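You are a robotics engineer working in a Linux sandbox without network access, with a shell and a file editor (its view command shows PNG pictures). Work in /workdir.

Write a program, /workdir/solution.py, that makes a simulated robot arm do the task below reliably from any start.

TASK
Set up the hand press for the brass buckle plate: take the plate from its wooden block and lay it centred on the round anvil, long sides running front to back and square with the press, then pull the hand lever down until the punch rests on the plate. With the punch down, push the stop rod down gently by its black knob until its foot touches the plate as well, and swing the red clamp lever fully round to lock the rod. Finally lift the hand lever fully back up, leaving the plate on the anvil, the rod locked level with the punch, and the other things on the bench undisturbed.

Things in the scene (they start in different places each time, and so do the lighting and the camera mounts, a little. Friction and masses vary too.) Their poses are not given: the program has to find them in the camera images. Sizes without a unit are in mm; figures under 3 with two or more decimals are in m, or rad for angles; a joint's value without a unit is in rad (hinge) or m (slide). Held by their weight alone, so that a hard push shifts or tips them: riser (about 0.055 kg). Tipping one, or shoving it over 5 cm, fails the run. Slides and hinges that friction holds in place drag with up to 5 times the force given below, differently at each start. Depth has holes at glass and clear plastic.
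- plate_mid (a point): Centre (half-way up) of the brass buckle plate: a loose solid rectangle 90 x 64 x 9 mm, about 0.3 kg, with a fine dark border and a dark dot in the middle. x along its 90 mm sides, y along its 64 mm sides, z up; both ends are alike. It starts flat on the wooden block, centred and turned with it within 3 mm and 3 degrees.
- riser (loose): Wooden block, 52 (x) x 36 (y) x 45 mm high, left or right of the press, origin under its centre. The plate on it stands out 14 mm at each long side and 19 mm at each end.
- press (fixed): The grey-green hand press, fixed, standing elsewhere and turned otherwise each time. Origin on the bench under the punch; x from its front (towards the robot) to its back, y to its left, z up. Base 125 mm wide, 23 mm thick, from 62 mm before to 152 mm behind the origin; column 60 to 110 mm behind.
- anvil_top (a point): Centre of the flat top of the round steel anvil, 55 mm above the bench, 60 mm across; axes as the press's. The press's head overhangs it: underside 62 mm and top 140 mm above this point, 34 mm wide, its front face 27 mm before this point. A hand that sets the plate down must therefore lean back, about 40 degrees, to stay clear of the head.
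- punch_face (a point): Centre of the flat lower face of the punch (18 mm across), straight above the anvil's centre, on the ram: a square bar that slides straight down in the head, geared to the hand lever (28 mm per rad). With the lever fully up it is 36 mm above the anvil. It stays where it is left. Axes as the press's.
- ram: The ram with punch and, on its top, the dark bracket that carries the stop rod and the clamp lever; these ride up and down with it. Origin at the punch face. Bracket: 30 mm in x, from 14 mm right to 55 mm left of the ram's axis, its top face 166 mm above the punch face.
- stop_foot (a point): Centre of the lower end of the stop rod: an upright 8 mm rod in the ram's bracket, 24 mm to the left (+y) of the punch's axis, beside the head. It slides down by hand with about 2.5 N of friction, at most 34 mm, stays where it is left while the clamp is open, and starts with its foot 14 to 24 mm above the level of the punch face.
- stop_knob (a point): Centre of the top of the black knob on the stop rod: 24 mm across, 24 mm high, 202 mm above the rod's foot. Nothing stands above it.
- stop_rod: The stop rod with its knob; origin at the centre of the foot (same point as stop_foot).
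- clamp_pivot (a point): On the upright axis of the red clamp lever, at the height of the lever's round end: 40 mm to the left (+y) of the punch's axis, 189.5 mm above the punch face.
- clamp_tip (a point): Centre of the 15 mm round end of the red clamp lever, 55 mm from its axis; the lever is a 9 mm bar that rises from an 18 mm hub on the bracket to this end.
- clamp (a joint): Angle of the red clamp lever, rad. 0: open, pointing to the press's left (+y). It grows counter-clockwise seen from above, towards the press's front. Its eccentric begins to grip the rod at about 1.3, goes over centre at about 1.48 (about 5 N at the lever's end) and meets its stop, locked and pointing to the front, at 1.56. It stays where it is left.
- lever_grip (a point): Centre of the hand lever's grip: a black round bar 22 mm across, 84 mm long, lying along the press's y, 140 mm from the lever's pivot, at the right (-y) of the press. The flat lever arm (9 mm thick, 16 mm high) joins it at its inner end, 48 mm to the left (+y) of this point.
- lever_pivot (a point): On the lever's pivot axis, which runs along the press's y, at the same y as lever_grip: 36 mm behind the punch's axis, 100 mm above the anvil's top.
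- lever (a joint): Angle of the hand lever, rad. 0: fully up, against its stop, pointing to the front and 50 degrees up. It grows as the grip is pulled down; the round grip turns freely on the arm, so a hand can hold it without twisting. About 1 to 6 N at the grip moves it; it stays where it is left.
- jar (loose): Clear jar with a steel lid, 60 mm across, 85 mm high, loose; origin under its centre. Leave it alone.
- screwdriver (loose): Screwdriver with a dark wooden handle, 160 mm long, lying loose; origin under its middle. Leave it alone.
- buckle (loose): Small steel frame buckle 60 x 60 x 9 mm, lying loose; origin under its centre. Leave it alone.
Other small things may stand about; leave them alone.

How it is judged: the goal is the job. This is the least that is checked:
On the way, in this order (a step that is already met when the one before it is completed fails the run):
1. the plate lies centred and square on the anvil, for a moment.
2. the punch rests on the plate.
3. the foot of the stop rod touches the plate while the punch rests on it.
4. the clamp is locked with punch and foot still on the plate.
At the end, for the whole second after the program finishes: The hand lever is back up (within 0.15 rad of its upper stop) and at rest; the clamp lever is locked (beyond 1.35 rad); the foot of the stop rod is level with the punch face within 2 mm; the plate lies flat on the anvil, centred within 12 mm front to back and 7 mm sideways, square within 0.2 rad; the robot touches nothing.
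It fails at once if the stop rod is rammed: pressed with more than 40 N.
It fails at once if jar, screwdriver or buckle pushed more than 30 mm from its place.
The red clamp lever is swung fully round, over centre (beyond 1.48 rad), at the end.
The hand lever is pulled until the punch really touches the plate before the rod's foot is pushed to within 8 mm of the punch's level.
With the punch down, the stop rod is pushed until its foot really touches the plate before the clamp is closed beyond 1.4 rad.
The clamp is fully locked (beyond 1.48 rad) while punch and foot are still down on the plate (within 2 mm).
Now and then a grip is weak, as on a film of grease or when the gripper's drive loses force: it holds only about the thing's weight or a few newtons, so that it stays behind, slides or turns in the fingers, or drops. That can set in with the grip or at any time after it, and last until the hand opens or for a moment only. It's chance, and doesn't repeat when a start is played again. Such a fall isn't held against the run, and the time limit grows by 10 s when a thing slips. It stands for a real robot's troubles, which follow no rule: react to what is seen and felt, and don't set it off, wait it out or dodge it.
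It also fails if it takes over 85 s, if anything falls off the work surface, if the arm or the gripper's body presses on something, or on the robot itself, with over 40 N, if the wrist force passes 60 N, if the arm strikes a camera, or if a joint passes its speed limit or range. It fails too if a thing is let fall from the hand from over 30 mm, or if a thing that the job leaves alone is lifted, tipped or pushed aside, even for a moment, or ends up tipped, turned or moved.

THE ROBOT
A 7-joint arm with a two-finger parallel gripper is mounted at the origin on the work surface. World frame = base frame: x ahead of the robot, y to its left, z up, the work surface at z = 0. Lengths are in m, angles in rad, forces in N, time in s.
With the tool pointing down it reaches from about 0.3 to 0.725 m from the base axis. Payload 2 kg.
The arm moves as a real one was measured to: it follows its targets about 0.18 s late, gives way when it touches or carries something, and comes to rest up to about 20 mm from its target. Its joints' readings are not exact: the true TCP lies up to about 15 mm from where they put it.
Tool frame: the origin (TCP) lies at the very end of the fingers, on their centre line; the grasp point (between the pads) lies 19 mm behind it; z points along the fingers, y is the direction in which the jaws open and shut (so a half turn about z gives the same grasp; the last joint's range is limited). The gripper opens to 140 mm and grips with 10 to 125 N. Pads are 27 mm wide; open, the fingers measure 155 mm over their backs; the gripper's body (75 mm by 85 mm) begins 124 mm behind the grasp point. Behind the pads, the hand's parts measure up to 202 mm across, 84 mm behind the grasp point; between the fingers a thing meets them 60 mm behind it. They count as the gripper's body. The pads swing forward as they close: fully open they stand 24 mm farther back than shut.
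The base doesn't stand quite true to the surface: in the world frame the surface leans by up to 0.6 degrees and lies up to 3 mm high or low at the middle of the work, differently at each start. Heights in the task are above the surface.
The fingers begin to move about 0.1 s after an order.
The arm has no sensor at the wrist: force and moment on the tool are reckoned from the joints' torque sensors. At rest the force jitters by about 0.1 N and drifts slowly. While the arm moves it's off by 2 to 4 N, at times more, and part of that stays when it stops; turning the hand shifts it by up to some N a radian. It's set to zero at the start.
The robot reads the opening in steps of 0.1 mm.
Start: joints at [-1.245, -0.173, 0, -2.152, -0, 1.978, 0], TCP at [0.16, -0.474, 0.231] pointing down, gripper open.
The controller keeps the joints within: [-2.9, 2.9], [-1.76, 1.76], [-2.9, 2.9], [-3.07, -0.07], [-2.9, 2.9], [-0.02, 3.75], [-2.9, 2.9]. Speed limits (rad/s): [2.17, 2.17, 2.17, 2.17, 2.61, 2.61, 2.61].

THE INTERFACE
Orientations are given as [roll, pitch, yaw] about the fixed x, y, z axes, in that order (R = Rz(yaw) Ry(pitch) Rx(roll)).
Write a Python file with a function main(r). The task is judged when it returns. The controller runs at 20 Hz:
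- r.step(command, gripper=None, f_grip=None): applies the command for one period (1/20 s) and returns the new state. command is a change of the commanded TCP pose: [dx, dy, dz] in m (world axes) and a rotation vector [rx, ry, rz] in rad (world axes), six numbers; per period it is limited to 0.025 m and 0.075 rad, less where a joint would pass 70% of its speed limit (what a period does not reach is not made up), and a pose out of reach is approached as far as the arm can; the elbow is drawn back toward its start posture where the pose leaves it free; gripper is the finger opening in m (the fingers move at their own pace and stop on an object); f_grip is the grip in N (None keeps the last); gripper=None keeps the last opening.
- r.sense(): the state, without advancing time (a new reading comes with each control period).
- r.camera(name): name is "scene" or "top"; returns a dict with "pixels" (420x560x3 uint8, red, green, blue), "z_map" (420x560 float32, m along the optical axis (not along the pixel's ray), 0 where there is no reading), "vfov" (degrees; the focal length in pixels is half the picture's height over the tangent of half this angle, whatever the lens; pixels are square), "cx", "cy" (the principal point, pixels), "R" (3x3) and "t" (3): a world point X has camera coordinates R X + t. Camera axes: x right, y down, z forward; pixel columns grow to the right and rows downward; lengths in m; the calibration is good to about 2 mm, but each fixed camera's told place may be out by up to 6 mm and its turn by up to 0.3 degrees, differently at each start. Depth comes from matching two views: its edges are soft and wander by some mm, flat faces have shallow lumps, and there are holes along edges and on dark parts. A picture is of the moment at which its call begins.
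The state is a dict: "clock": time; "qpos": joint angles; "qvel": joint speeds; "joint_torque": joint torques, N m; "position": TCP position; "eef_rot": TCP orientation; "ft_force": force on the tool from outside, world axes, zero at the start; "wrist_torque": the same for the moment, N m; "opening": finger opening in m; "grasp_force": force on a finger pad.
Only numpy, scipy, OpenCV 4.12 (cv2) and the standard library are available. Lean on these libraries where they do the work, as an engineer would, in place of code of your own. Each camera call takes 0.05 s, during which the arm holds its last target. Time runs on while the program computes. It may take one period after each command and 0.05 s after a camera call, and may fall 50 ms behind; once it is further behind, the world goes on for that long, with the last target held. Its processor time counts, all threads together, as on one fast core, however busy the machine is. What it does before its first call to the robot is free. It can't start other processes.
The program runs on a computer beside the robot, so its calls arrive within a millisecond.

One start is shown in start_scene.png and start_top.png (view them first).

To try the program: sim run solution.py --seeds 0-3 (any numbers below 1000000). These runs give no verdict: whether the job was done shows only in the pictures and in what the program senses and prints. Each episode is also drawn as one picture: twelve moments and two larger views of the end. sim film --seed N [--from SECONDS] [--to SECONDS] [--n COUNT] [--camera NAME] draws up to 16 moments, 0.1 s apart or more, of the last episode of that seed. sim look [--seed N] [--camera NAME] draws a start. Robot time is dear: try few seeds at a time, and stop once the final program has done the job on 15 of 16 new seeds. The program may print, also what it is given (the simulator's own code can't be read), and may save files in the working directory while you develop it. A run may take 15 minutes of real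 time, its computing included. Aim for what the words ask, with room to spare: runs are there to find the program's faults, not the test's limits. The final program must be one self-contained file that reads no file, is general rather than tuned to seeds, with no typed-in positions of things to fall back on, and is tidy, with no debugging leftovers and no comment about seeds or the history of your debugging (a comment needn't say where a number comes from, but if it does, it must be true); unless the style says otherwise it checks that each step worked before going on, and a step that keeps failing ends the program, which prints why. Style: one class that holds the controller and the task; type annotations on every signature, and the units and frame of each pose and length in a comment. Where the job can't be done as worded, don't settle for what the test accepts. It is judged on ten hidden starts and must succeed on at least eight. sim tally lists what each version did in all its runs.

View /workdir/start_scene.png

View /workdir/start_top.png

```bash
cd /workdir; ls -la; sim --help; sim run --help; sim film --help; sim look --help; nproc; python3 -V; python3 -c "import matplotlib"
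```

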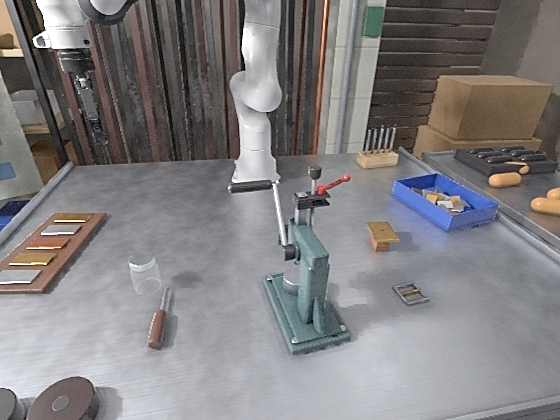

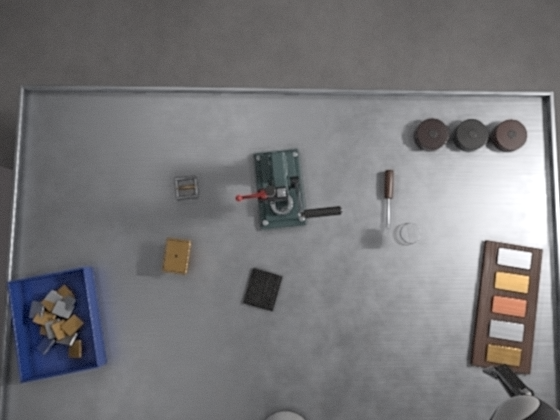

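```text
total 656
drwxr-xr-x  3 agent agent   4096 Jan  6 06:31 .
drwxr-xr-x 23 root  root    4096 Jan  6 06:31 ..
drwxr-xr-x  2 agent agent   4096 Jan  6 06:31 pics
-rw-r--r--  1 agent agent 367752 Jan  1  1970 start_scene.png
-rw-r--r--  1 agent agent 287426 Jan  1  1970 start_top.png
usage: sim [-h] {run,look,film,tally} ...

positional arguments:
  {run,look,film,tally}

options:
  -h, --help            show this help message and exit
usage: sim run [-h] [--seeds SEEDS] [--film] program

positional arguments:
  program

options:
  -h, --help     show this help message and exit
  --seeds SEEDS
  --film
usage: sim film [-h] [--seed SEED] [--from START] [--to STOP] [--n N]
                [--camera CAMERA]

options:
  -h, --help       show this help message and exit
  --seed SEED
  --from START
  --to STOP
  --n N
  --camera CAMERA
usage: sim look [-h] [--seed SEED] [--camera CAMERA]

options:
  -h, --help       show this help message and exit
  --seed SEED
  --camera CAMERA
4
Python 3.13.15
Traceback (most recent call last):
  File "<string>", line 1, in <module>
    import matplotlib
ModuleNotFoundError: No module named 'matplotlib'
```

```bash
cd /workdir; mkdir -p data; cat > cap.py <<'E'
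import numpy as np, pickle, time, os
def main(r):
    d={'s':r.sense()}
    for n in ('top','scene'):
        d[n]=[r.camera(n) for _ in range(3)]
    k=len(os.listdir('data'))
    pickle.dump(d,open('data/c%02d_%d.pkl'%(k,os.getpid()),'wb'))
    print(k,d['s'])
    for n in ('top','scene'):
        c=d[n][0]; print(n,{k:v for k,v in c.items() if k not in('pixels','z_map')}, -np.array(c['R']).T@c['t'])
E
sim run cap.py --seeds 0-7; ls data pics
```

```text
seed 0: ran (1.6 s)
  peaks (forces smoothed over 0.04 s; joint_speed as a share of its limit): {'wrist_N': 0.04, 'joint_speed': 0.0}
  printed:
    2 {'clock': 0.0, 'qpos': array([-1.24500639e+00, -1.64747607e-01,  1.27327052e-05, -2.15082759e+00,
           -1.86764241e-07,  1.97831032e+00,  1.25808320e-05]), 'qvel': array([-0.00138472, -0.00025855, -0.00161919,  0.00048957,  0.00078047,
            0.00270382,  0.00026344]), 'joint_torque': array([-8.53676323e-02, -2.68853898e+01, -1.79864875e-01,  2.45314433e+01,
            6.48401343e-01,  2.71741599e+00, -1.42613341e-02]), 'position': array([ 0.15986611, -0.47319927,  0.22727549]), 'eef_rot': array([ 3.1415903 ,  0.00776967, -1.24500636]), 'ft_force': array([0., 0., 0.]), 'wrist_torque': array([-0.00275011, -0.00177888, -0.00413661]), 'grasp_force': 0.0, 'opening': 0.139932}
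    top {'vfov': 46.077846299453654, 'cx': 290.93662421801696, 'cy': 206.1467297467417, 'R': array([[-0.00733982, -0.99996675, -0.00355361],
           [-0.99398117,  0.00768424, -0.10928121],
           [ 0.10930488,  0.00273011, -0.99400452]]), 't': array([-0.0085266 ,  0.60678498,  1.27236611])} [ 0.46399443 -0.0166627   1.33101756]
    scene {'vfov': 65.77115286675087, 'cx': 280.94694168293904, 'cy': 210.33807365382808, 'R': array([[ 0.24893845,  0.96846061,  0.01066305],
           [ 0.52392682, -0.12539705, -0.84248221],
           [-0.81457372,  0.21531287, -0.53861863]]), 't': array([-0.14558383, -0.14191324,  1.24078207])} [ 1.12130203 -0.14395965  0.55030133]
seed 1: ran (1.6 s)
  peaks (forces smoothed over 0.04 s; joint_speed as a share of its limit): {'wrist_N': 0.05, 'joint_speed': 0.0}
  printed:
    0 {'clock': 0.0, 'qpos': array([-1.24499856e+00, -1.64750695e-01,  1.61106830e-06, -2.15083731e+00,
            2.06192677e-06,  1.97833175e+00, -3.38773381e-06]), 'qvel': array([-0.00114049, -0.00074118,  0.00138594,  0.0009623 ,  0.00086022,
            0.00120431,  0.00042821]), 'joint_torque': array([ 1.74855895e-01, -2.69294633e+01,  1.35020744e-01,  2.45653399e+01,
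            6.97668914e-01,  2.72606227e+00, -1.58012957e-02]), 'position': array([ 0.15986659, -0.47320298,  0.22727429]), 'eef_rot': array([-3.141591  ,  0.00775487, -1.2449944 ]), 'ft_force': array([0., 0., 0.]), 'wrist_torque': array([ 0.00408205, -0.00933953,  0.0027632 ]), 'grasp_force': 0.0, 'opening': 0.139932}
    top {'vfov': 46.077846299453654, 'cx': 290.93662421801696, 'cy': 206.1467297467417, 'R': array([[-0.02041086, -0.99979092, -0.00123274],
           [-0.9937693 ,  0.02042303, -0.10956952],
           [ 0.10957179, -0.00101135, -0.99397837]]), 't': array([0.01272404, 0.6017108 , 1.29288839])} [0.45655733 0.00174018 1.35104795]
    scene {'vfov': 65.77115286675087, 'cx': 280.94694168293904, 'cy': 210.33807365382808, 'R': array([[ 0.29630227,  0.95508595,  0.00397316],
           [ 0.46834535, -0.14166971, -0.87211371],
           [-0.83238068,  0.26027009, -0.48928712]]), 't': array([-0.17951959, -0.10958155,  1.23033195])} [ 1.12861862 -0.16428635  0.50713126]
seed 2: ran (1.6 s)
  peaks (forces smoothed over 0.04 s; joint_speed as a share of its limit): {'wrist_N': 0.06, 'joint_speed': 0.0}
  printed:
    1 {'clock': 0.0, 'qpos': array([-1.24498809e+00, -1.64737770e-01,  6.71208723e-06, -2.15082803e+00,
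           -6.47439613e-06,  1.97833813e+00,  2.06003332e-06]), 'qvel': array([ 0.00073984,  0.00051541,  0.00075649, -0.00057535,  0.00031359,
            0.00092208,  0.00073697]), 'joint_torque': array([ -0.14601216, -26.86224667,  -0.29478121,  24.53485692,
             0.65865297,   2.72232026,  -0.06301023]), 'position': array([ 0.15987309, -0.47320594,  0.22727274]), 'eef_rot': array([ 3.14158561,  0.00775213, -1.24498097]), 'ft_force': array([0., 0., 0.]), 'wrist_torque': array([ 0.00102805,  0.0053634 , -0.00292111]), 'grasp_force': 0.0, 'opening': 0.139932}
    top {'vfov': 46.077846299453654, 'cx': 290.93662421801696, 'cy': 206.1467297467417, 'R': array([[ 0.01207554, -0.99973515,  0.01959122],
           [-0.99326741, -0.0142503 , -0.11496422],
           [ 0.11521296, -0.01807107, -0.99317642]]), 't': array([-0.02399625,  0.6072275 ,  1.29481219])} [0.45424992 0.00806192 1.3562565 ]
    scene {'vfov': 65.77115286675087, 'cx': 280.94694168293904, 'cy': 210.33807365382808, 'R': array([[ 0.22723286,  0.97373953, -0.01401959],
           [ 0.51228498, -0.1317659 , -0.84864707],
           [-0.82820851,  0.18565847, -0.52877368]]), 't': array([-0.11789287, -0.1493728 ,  1.25048545])} [ 1.13897326 -0.13704851  0.53280619]
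seed 3: ran (1.6 s)
  peaks (forces smoothed over 0.04 s; joint_speed as a share of its limit): {'wrist_N': 0.08, 'joint_speed': 0.0}
  printed:
    3 {'clock': 0.0, 'qpos': array([-1.24499523e+00, -1.64759252e-01, -1.25146136e-06, -2.15083012e+00,
            1.29442186e-05,  1.97832761e+00,  4.47204997e-06]), 'qvel': array([-3.47307294e-05,  4.80355415e-04, -6.19061269e-04, -8.08594742e-04,
           -3.88188575e-04, -4.94864945e-04,  1.99741610e-04]), 'joint_torque': array([-2.60905103e-01, -2.70237773e+01, -4.59225158e-01,  2.44537836e+01,
            6.48882842e-01,  2.73263896e+00, -5.02527698e-03]), 'position': array([ 0.15987066, -0.4732043 ,  0.22728159]), 'eef_rot': array([-3.14158064,  0.00774326, -1.24500607]), 'ft_force': array([0., 0., 0.]), 'wrist_torque': array([-0.00271678, -0.00377681, -0.0057754 ]), 'grasp_force': 0.0, 'opening': 0.139932}
    top {'vfov': 46.077846299453654, 'cx': 290.93662421801696, 'cy': 206.1467297467417, 'R': array([[ 0.0234473 , -0.99966676, -0.01079772],
           [-0.9953039 , -0.0223276 , -0.09418928],
           [ 0.09391681,  0.0129555 , -0.99549575]]), 't': array([0.00145688, 0.58243523, 1.30314434])} [ 0.45727874 -0.00242211  1.35214954]
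    scene {'vfov': 65.77115286675087, 'cx': 280.94694168293904, 'cy': 210.33807365382808, 'R': array([[ 0.24984678,  0.96828479, -0.00107267],
           [ 0.52090292, -0.13534239, -0.84281824],
           [-0.81623326,  0.21001666, -0.53819724]]), 't': array([-0.13594125, -0.15777522,  1.24751243])} [ 1.1344112  -0.15172223  0.5382861 ]
seed 4: ran (1.6 s)
  peaks (forces smoothed over 0.04 s; joint_speed as a share of its limit): {'wrist_N': 0.06, 'joint_speed': 0.0}
  printed:
    6 {'clock': 0.0, 'qpos': array([-1.24499655e+00, -1.64756407e-01,  4.51355241e-06, -2.15082505e+00,
            3.84979121e-06,  1.97832729e+00, -1.28580962e-05]), 'qvel': array([-4.14409629e-04, -7.81665349e-04, -6.90294211e-04,  5.44108710e-04,
            6.84534217e-04, -2.96231482e-04, -3.87241680e-06]), 'joint_torque': array([ 1.36817174e-01, -2.70621400e+01,  1.90896365e-02,  2.45080956e+01,
            6.45482581e-01,  2.76666303e+00, -7.48965915e-02]), 'position': array([ 0.15987072, -0.47320615,  0.22728253]), 'eef_rot': array([-3.14158977,  0.00774135, -1.24498077]), 'ft_force': array([0., 0., 0.]), 'wrist_torque': array([ 0.01072733, -0.00770482,  0.01151993]), 'grasp_force': 0.0, 'opening': 0.139932}
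    top {'vfov': 46.077846299453654, 'cx': 290.93662421801696, 'cy': 206.1467297467417, 'R': array([[ 0.0131549 , -0.99980236, -0.01490616],
           [-0.99305127, -0.01131967, -0.11713685],
           [ 0.11694497,  0.01634351, -0.99300391]]), 't': array([0.00526163, 0.61131349, 1.29228946])} [ 0.45586967 -0.00894009  1.35493426]
    scene {'vfov': 65.77115286675087, 'cx': 280.94694168293904, 'cy': 210.33807365382808, 'R': array([[ 0.24843412,  0.96853879, -0.01459798],
           [ 0.47474295, -0.13488217, -0.8697275 ],
           [-0.84433383,  0.2091397 , -0.4933163 ]]), 't': array([-0.15495482, -0.09196128,  1.2523511 ])} [ 1.13955644 -0.12424051  0.53556192]
seed 5: ran (1.6 s)
  peaks (forces smoothed over 0.04 s; joint_speed as a share of its limit): {'wrist_N': 0.05, 'joint_speed': 0.0}
  printed:
    5 {'clock': 0.0, 'qpos': array([-1.24499495e+00, -1.64739600e-01,  2.48293650e-06, -2.15084075e+00,
            5.37049045e-06,  1.97831668e+00, -1.53203434e-05]), 'qvel': array([-0.00071143, -0.00134884, -0.0001557 , -0.00031498,  0.00043938,
           -0.00087048, -0.00056503]), 'joint_torque': array([-7.90356356e-02, -2.68478946e+01, -2.08674351e-01,  2.44857000e+01,
            6.30735251e-01,  2.71648661e+00,  4.34906628e-03]), 'position': array([ 0.15986705, -0.47319443,  0.22726585]), 'eef_rot': array([-3.14158803,  0.00778447, -1.24497932]), 'ft_force': array([0., 0., 0.]), 'wrist_torque': array([-0.00090658,  0.00242664,  0.00388992]), 'grasp_force': 0.0, 'opening': 0.139932}
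    top {'vfov': 46.077846299453654, 'cx': 290.93662421801696, 'cy': 206.1467297467417, 'R': array([[-0.01609461, -0.99983516,  0.00840298],
           [-0.99446561,  0.0151344 , -0.1039668 ],
           [ 0.10382248, -0.01002978, -0.99454527]]), 't': array([-0.00315666,  0.59406336,  1.28428945])} [4.57386655e-01 7.34208036e-04 1.33907339e+00]
    scene {'vfov': 65.77115286675087, 'cx': 280.94694168293904, 'cy': 210.33807365382808, 'R': array([[ 0.25860104,  0.96566746,  0.02473564],
           [ 0.50486404, -0.11328045, -0.85573351],
           [-0.82355194,  0.23378172, -0.51682522]]), 't': array([-0.15186137, -0.1306968 ,  1.24155598])} [ 1.12774147 -0.1584109   0.5335822 ]
seed 6: ran (1.6 s)
  peaks (forces smoothed over 0.04 s; joint_speed as a share of its limit): {'wrist_N': 0.05, 'joint_speed': 0.0}
  printed:
    7 {'clock': 0.0, 'qpos': array([-1.24500726e+00, -1.64754467e-01,  2.12366793e-06, -2.15083379e+00,
           -9.27596841e-06,  1.97833689e+00, -1.33187741e-06]), 'qvel': array([ 1.22812051e-04, -5.71546978e-04, -6.58190948e-04,  2.60330687e-04,
            1.34452477e-05, -5.52957021e-04,  6.54910968e-05]), 'joint_torque': array([  0.17293475, -26.88161647,   0.05832985,  24.53067588,
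             0.61850069,   2.73960372,  -0.04719051]), 'position': array([ 0.15986081, -0.47320887,  0.22727827]), 'eef_rot': array([ 3.14158383,  0.00774243, -1.24500016]), 'ft_force': array([0., 0., 0.]), 'wrist_torque': array([0.00471942, 0.00171745, 0.0021889 ]), 'grasp_force': 0.0, 'opening': 0.139932}
    top {'vfov': 46.077846299453654, 'cx': 290.93662421801696, 'cy': 206.1467297467417, 'R': array([[ 0.01046955, -0.99994454, -0.00114113],
           [-0.99623969, -0.01033259, -0.08602166],
           [ 0.0860051 ,  0.00203745, -0.99629261]]), 't': array([-0.01967647,  0.60728767,  1.29782639])} [ 0.4935904  -0.01604478  1.34523228]
    scene {'vfov': 65.77115286675087, 'cx': 280.94694168293904, 'cy': 210.33807365382808, 'R': array([[ 0.27798854,  0.96057451,  0.00435758],
           [ 0.50020907, -0.14088383, -0.8543668 ],
           [-0.82006906,  0.23968388, -0.51965217]]), 't': array([-0.17217073, -0.12359954,  1.2405281 ])} [ 1.12700581 -0.14936496  0.53979402]
seed 7: ran (1.6 s)
  peaks (forces smoothed over 0.04 s; joint_speed as a share of its limit): {'wrist_N': 0.08, 'joint_speed': 0.0}
  printed:
    4 {'clock': 0.0, 'qpos': array([-1.24500434e+00, -1.64736706e-01,  3.03384566e-07, -2.15084390e+00,
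            3.84749492e-06,  1.97831949e+00, -1.81141628e-06]), 'qvel': array([-8.19105771e-05,  1.36295552e-04,  1.04357739e-03, -6.34196420e-04,
            2.60521700e-04, -1.48617328e-04, -4.49820127e-04]), 'joint_torque': array([-1.34325021e-01, -2.68880640e+01, -4.17008838e-01,  2.45860021e+01,
            6.30372333e-01,  2.67120962e+00, -1.04996890e-02]), 'position': array([ 0.159861  , -0.47319577,  0.22726316]), 'eef_rot': array([-3.14158917,  0.0077877 , -1.24500375]), 'ft_force': array([0., 0., 0.]), 'wrist_torque': array([-0.00576088,  0.00385797,  0.01045149]), 'grasp_force': 0.0, 'opening': 0.139932}
    top {'vfov': 46.077846299453654, 'cx': 290.93662421801696, 'cy': 206.1467297467417, 'R': array([[ 0.02889399, -0.99934772, -0.02166247],
           [-0.99144169, -0.02589173, -0.12795701],
           [ 0.12731267,  0.02517426, -0.99154311]]), 't': array([-0.00244422,  0.60461741,  1.26691546])} [ 0.43821914 -0.0186817   1.33351338]
    scene {'vfov': 65.77115286675087, 'cx': 280.94694168293904, 'cy': 210.33807365382808, 'R': array([[ 0.27994154,  0.95989579, -0.01525812],
           [ 0.48551878, -0.15527087, -0.86032695],
           [-0.82819336,  0.23343315, -0.5095142 ]]), 't': array([-0.14914829, -0.12283801,  1.21919824])} [ 1.11112486 -0.16050763  0.51324224]
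8 run
data:
c00_896.pkl
c01_893.pkl
c02_895.pkl
c03_897.pkl
c04_2024.pkl
c05_2018.pkl
c06_2015.pkl
c07_2021.pkl

pics:
```

```bash
cd /workdir; cd data; mv c02_* s0.pkl; mv c00_* s1.pkl; mv c01_* s2.pkl; mv c03_* s3.pkl; mv c06_* s4.pkl; mv c05_* s5.pkl; mv c07_* s6.pkl; mv c04_* s7.pkl; cd ..
cat > v.py <<'E'
import numpy as np, pickle, cv2
D=[pickle.load(open(f'data/s{i}.pkl','rb')) for i in range(8)]
for n in ('top','scene'):
    ims=[d[n][0]['pixels'][:,:,::-1] for d in D]
    cv2.imwrite(f'm_{n}.png',np.vstack([np.hstack(ims[:3]),np.hstack(ims[3:6]),np.hstack(ims[6:]+ims[:1])]))
E
python3 v.py
```

View /workdir/m_top.png

View /workdir/m_scene.png

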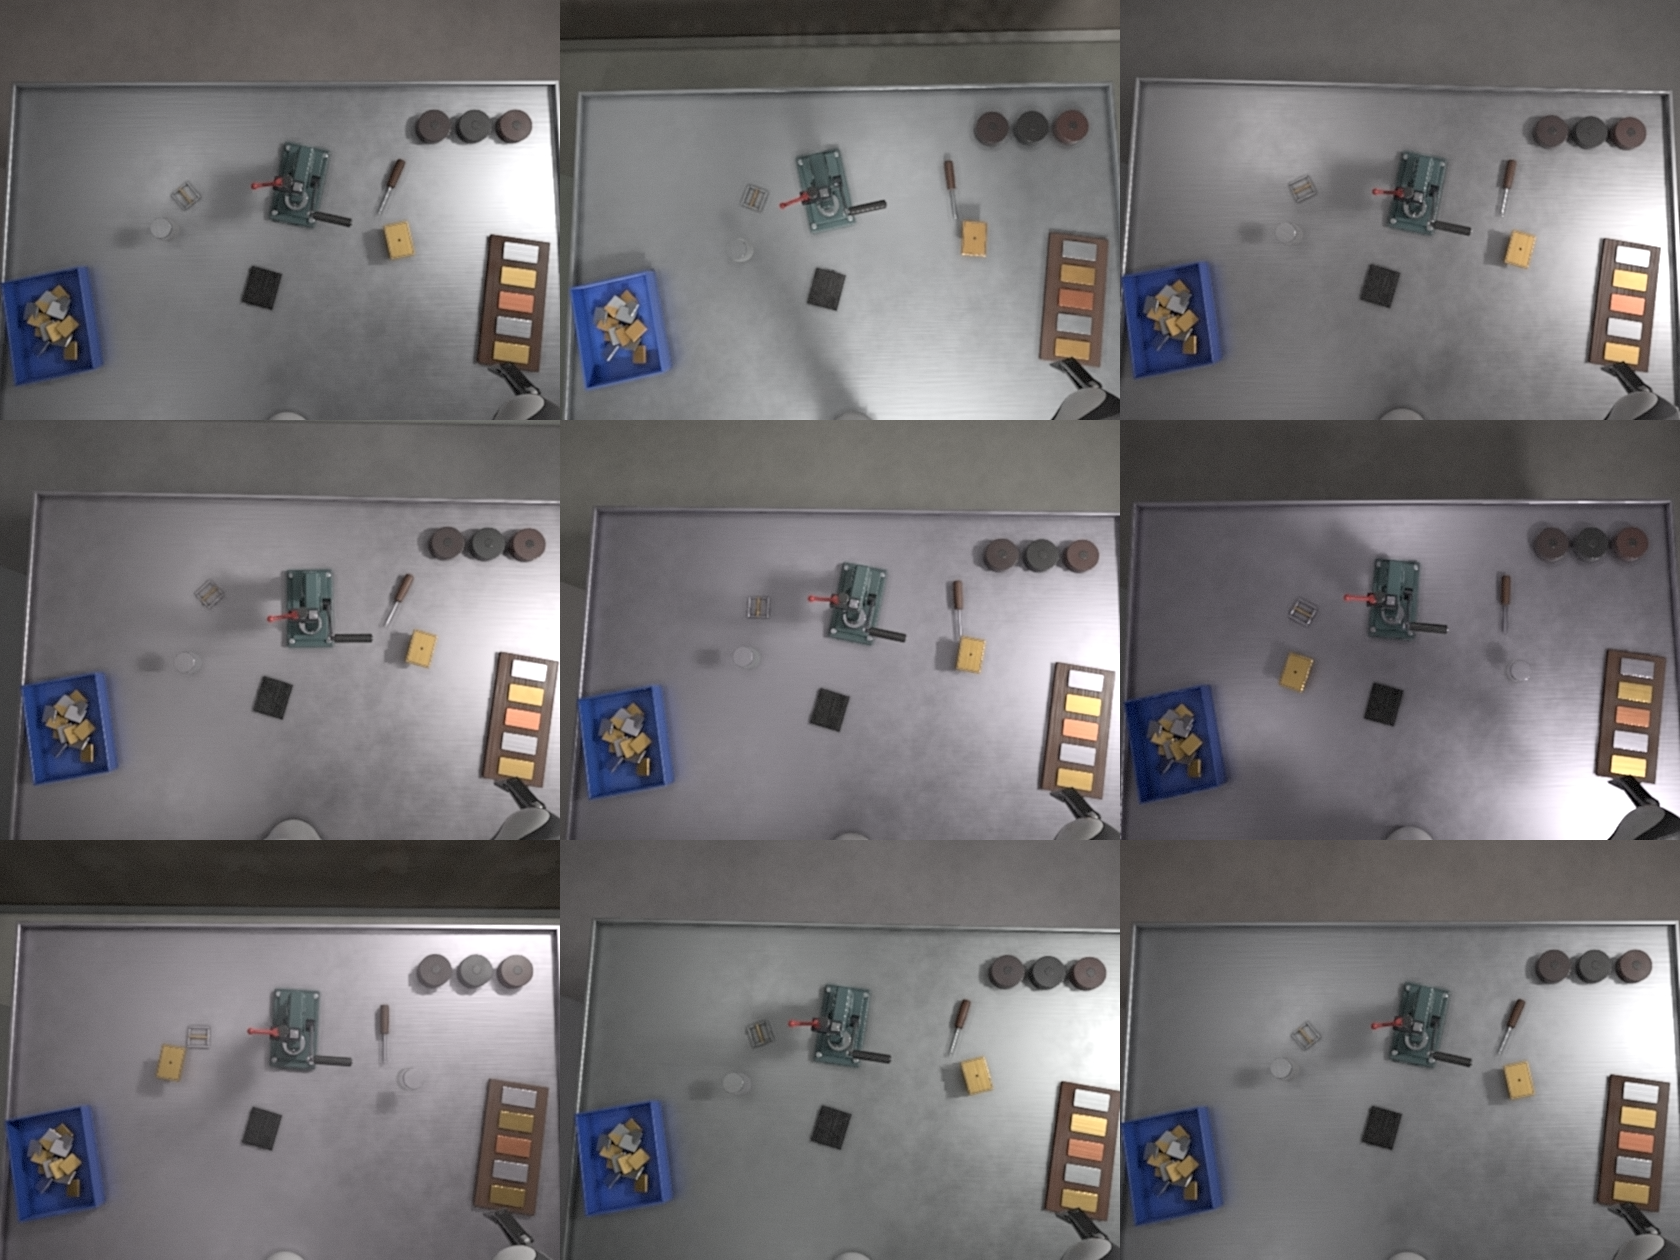

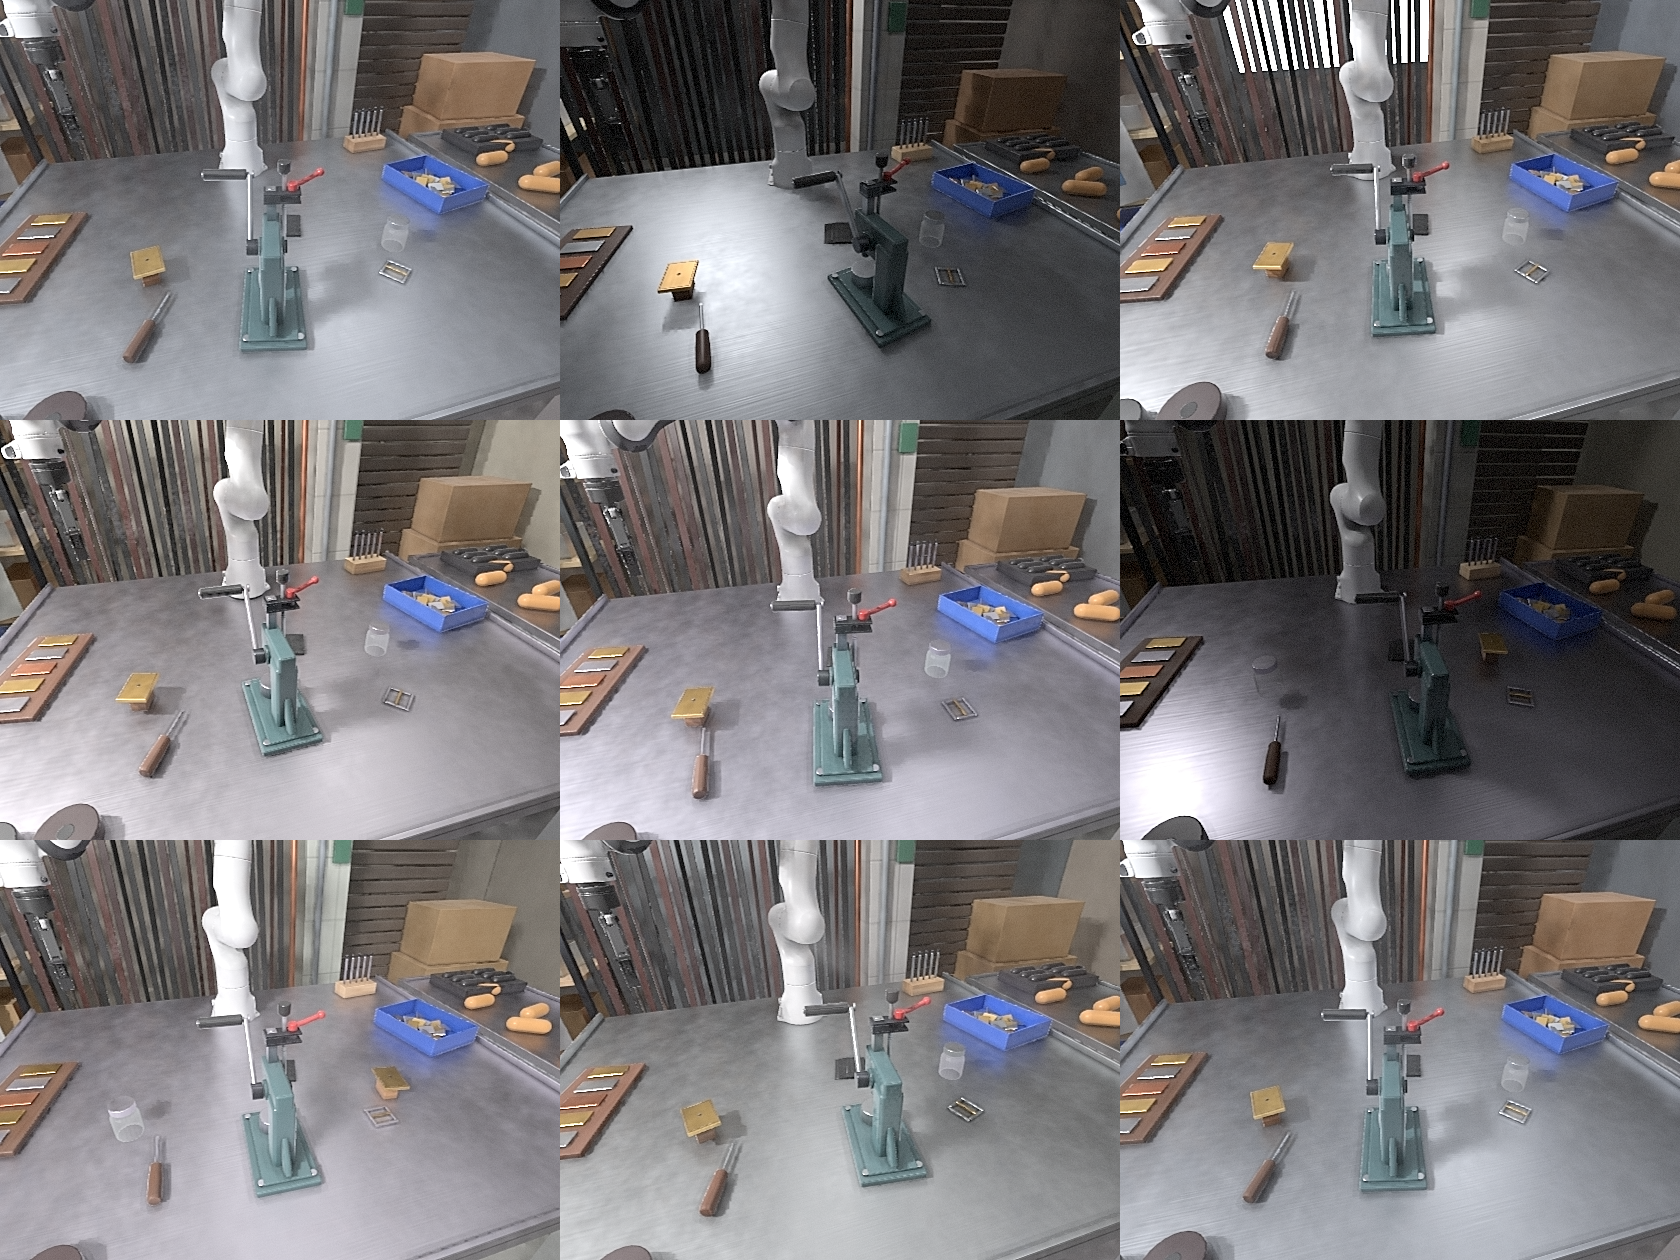

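```bash
cd /workdir; cat > v.py <<'E'
import numpy as np, pickle, cv2
D=[pickle.load(open(f'data/s{i}.pkl','rb')) for i in range(8)]
def cloud(c):
    z=c['z_map'];f=210/np.tan(np.radians(c['vfov'])/2)
    v,u=np.mgrid[:420,:560]
    P=np.dstack([(u-c['cx'])/f*z,(v-c['cy'])/f*z,z])
    return (P-c['t'])@c['R']
if __name__=='__main__':
  for n,box in (('top',(230,130,430,270)),('scene',(180,140,380,360))):
    rows=[]
    for i in (0,1) :
        c=D[i][n][0]; x0,y0,x1,y1=box
        h=cloud(c)[...,2]
        hm=cv2.applyColorMap(np.clip(h/0.33*255+10,0,255).astype(np.uint8),cv2.COLORMAP_TURBO); hm[c['z_map']==0]=0
        rows.append(np.hstack([cv2.resize(a[y0:y1,x0:x1],None,fx=4,fy=4,interpolation=k) for a,k in((c['pixels'][:,:,::-1],cv2.INTER_CUBIC),(hm,cv2.INTER_NEAREST))]))
    cv2.imwrite(f'm_{n}.png',np.vstack(rows))
  for n in ('top','scene'):
    a,b=D[0][n][:2]; m=(a['z_map']>0)&(b['z_map']>0)
    print(np.median(abs(a['z_map']-b['z_map'])[m]), np.std(a['pixels'].astype(float)-b['pixels']))
E
python3 v.py
```

View /workdir/m_top.png

View /workdir/m_scene.png

```text
0.0031067133 2.796666811418789
0.0018516183 4.109808068126945
```

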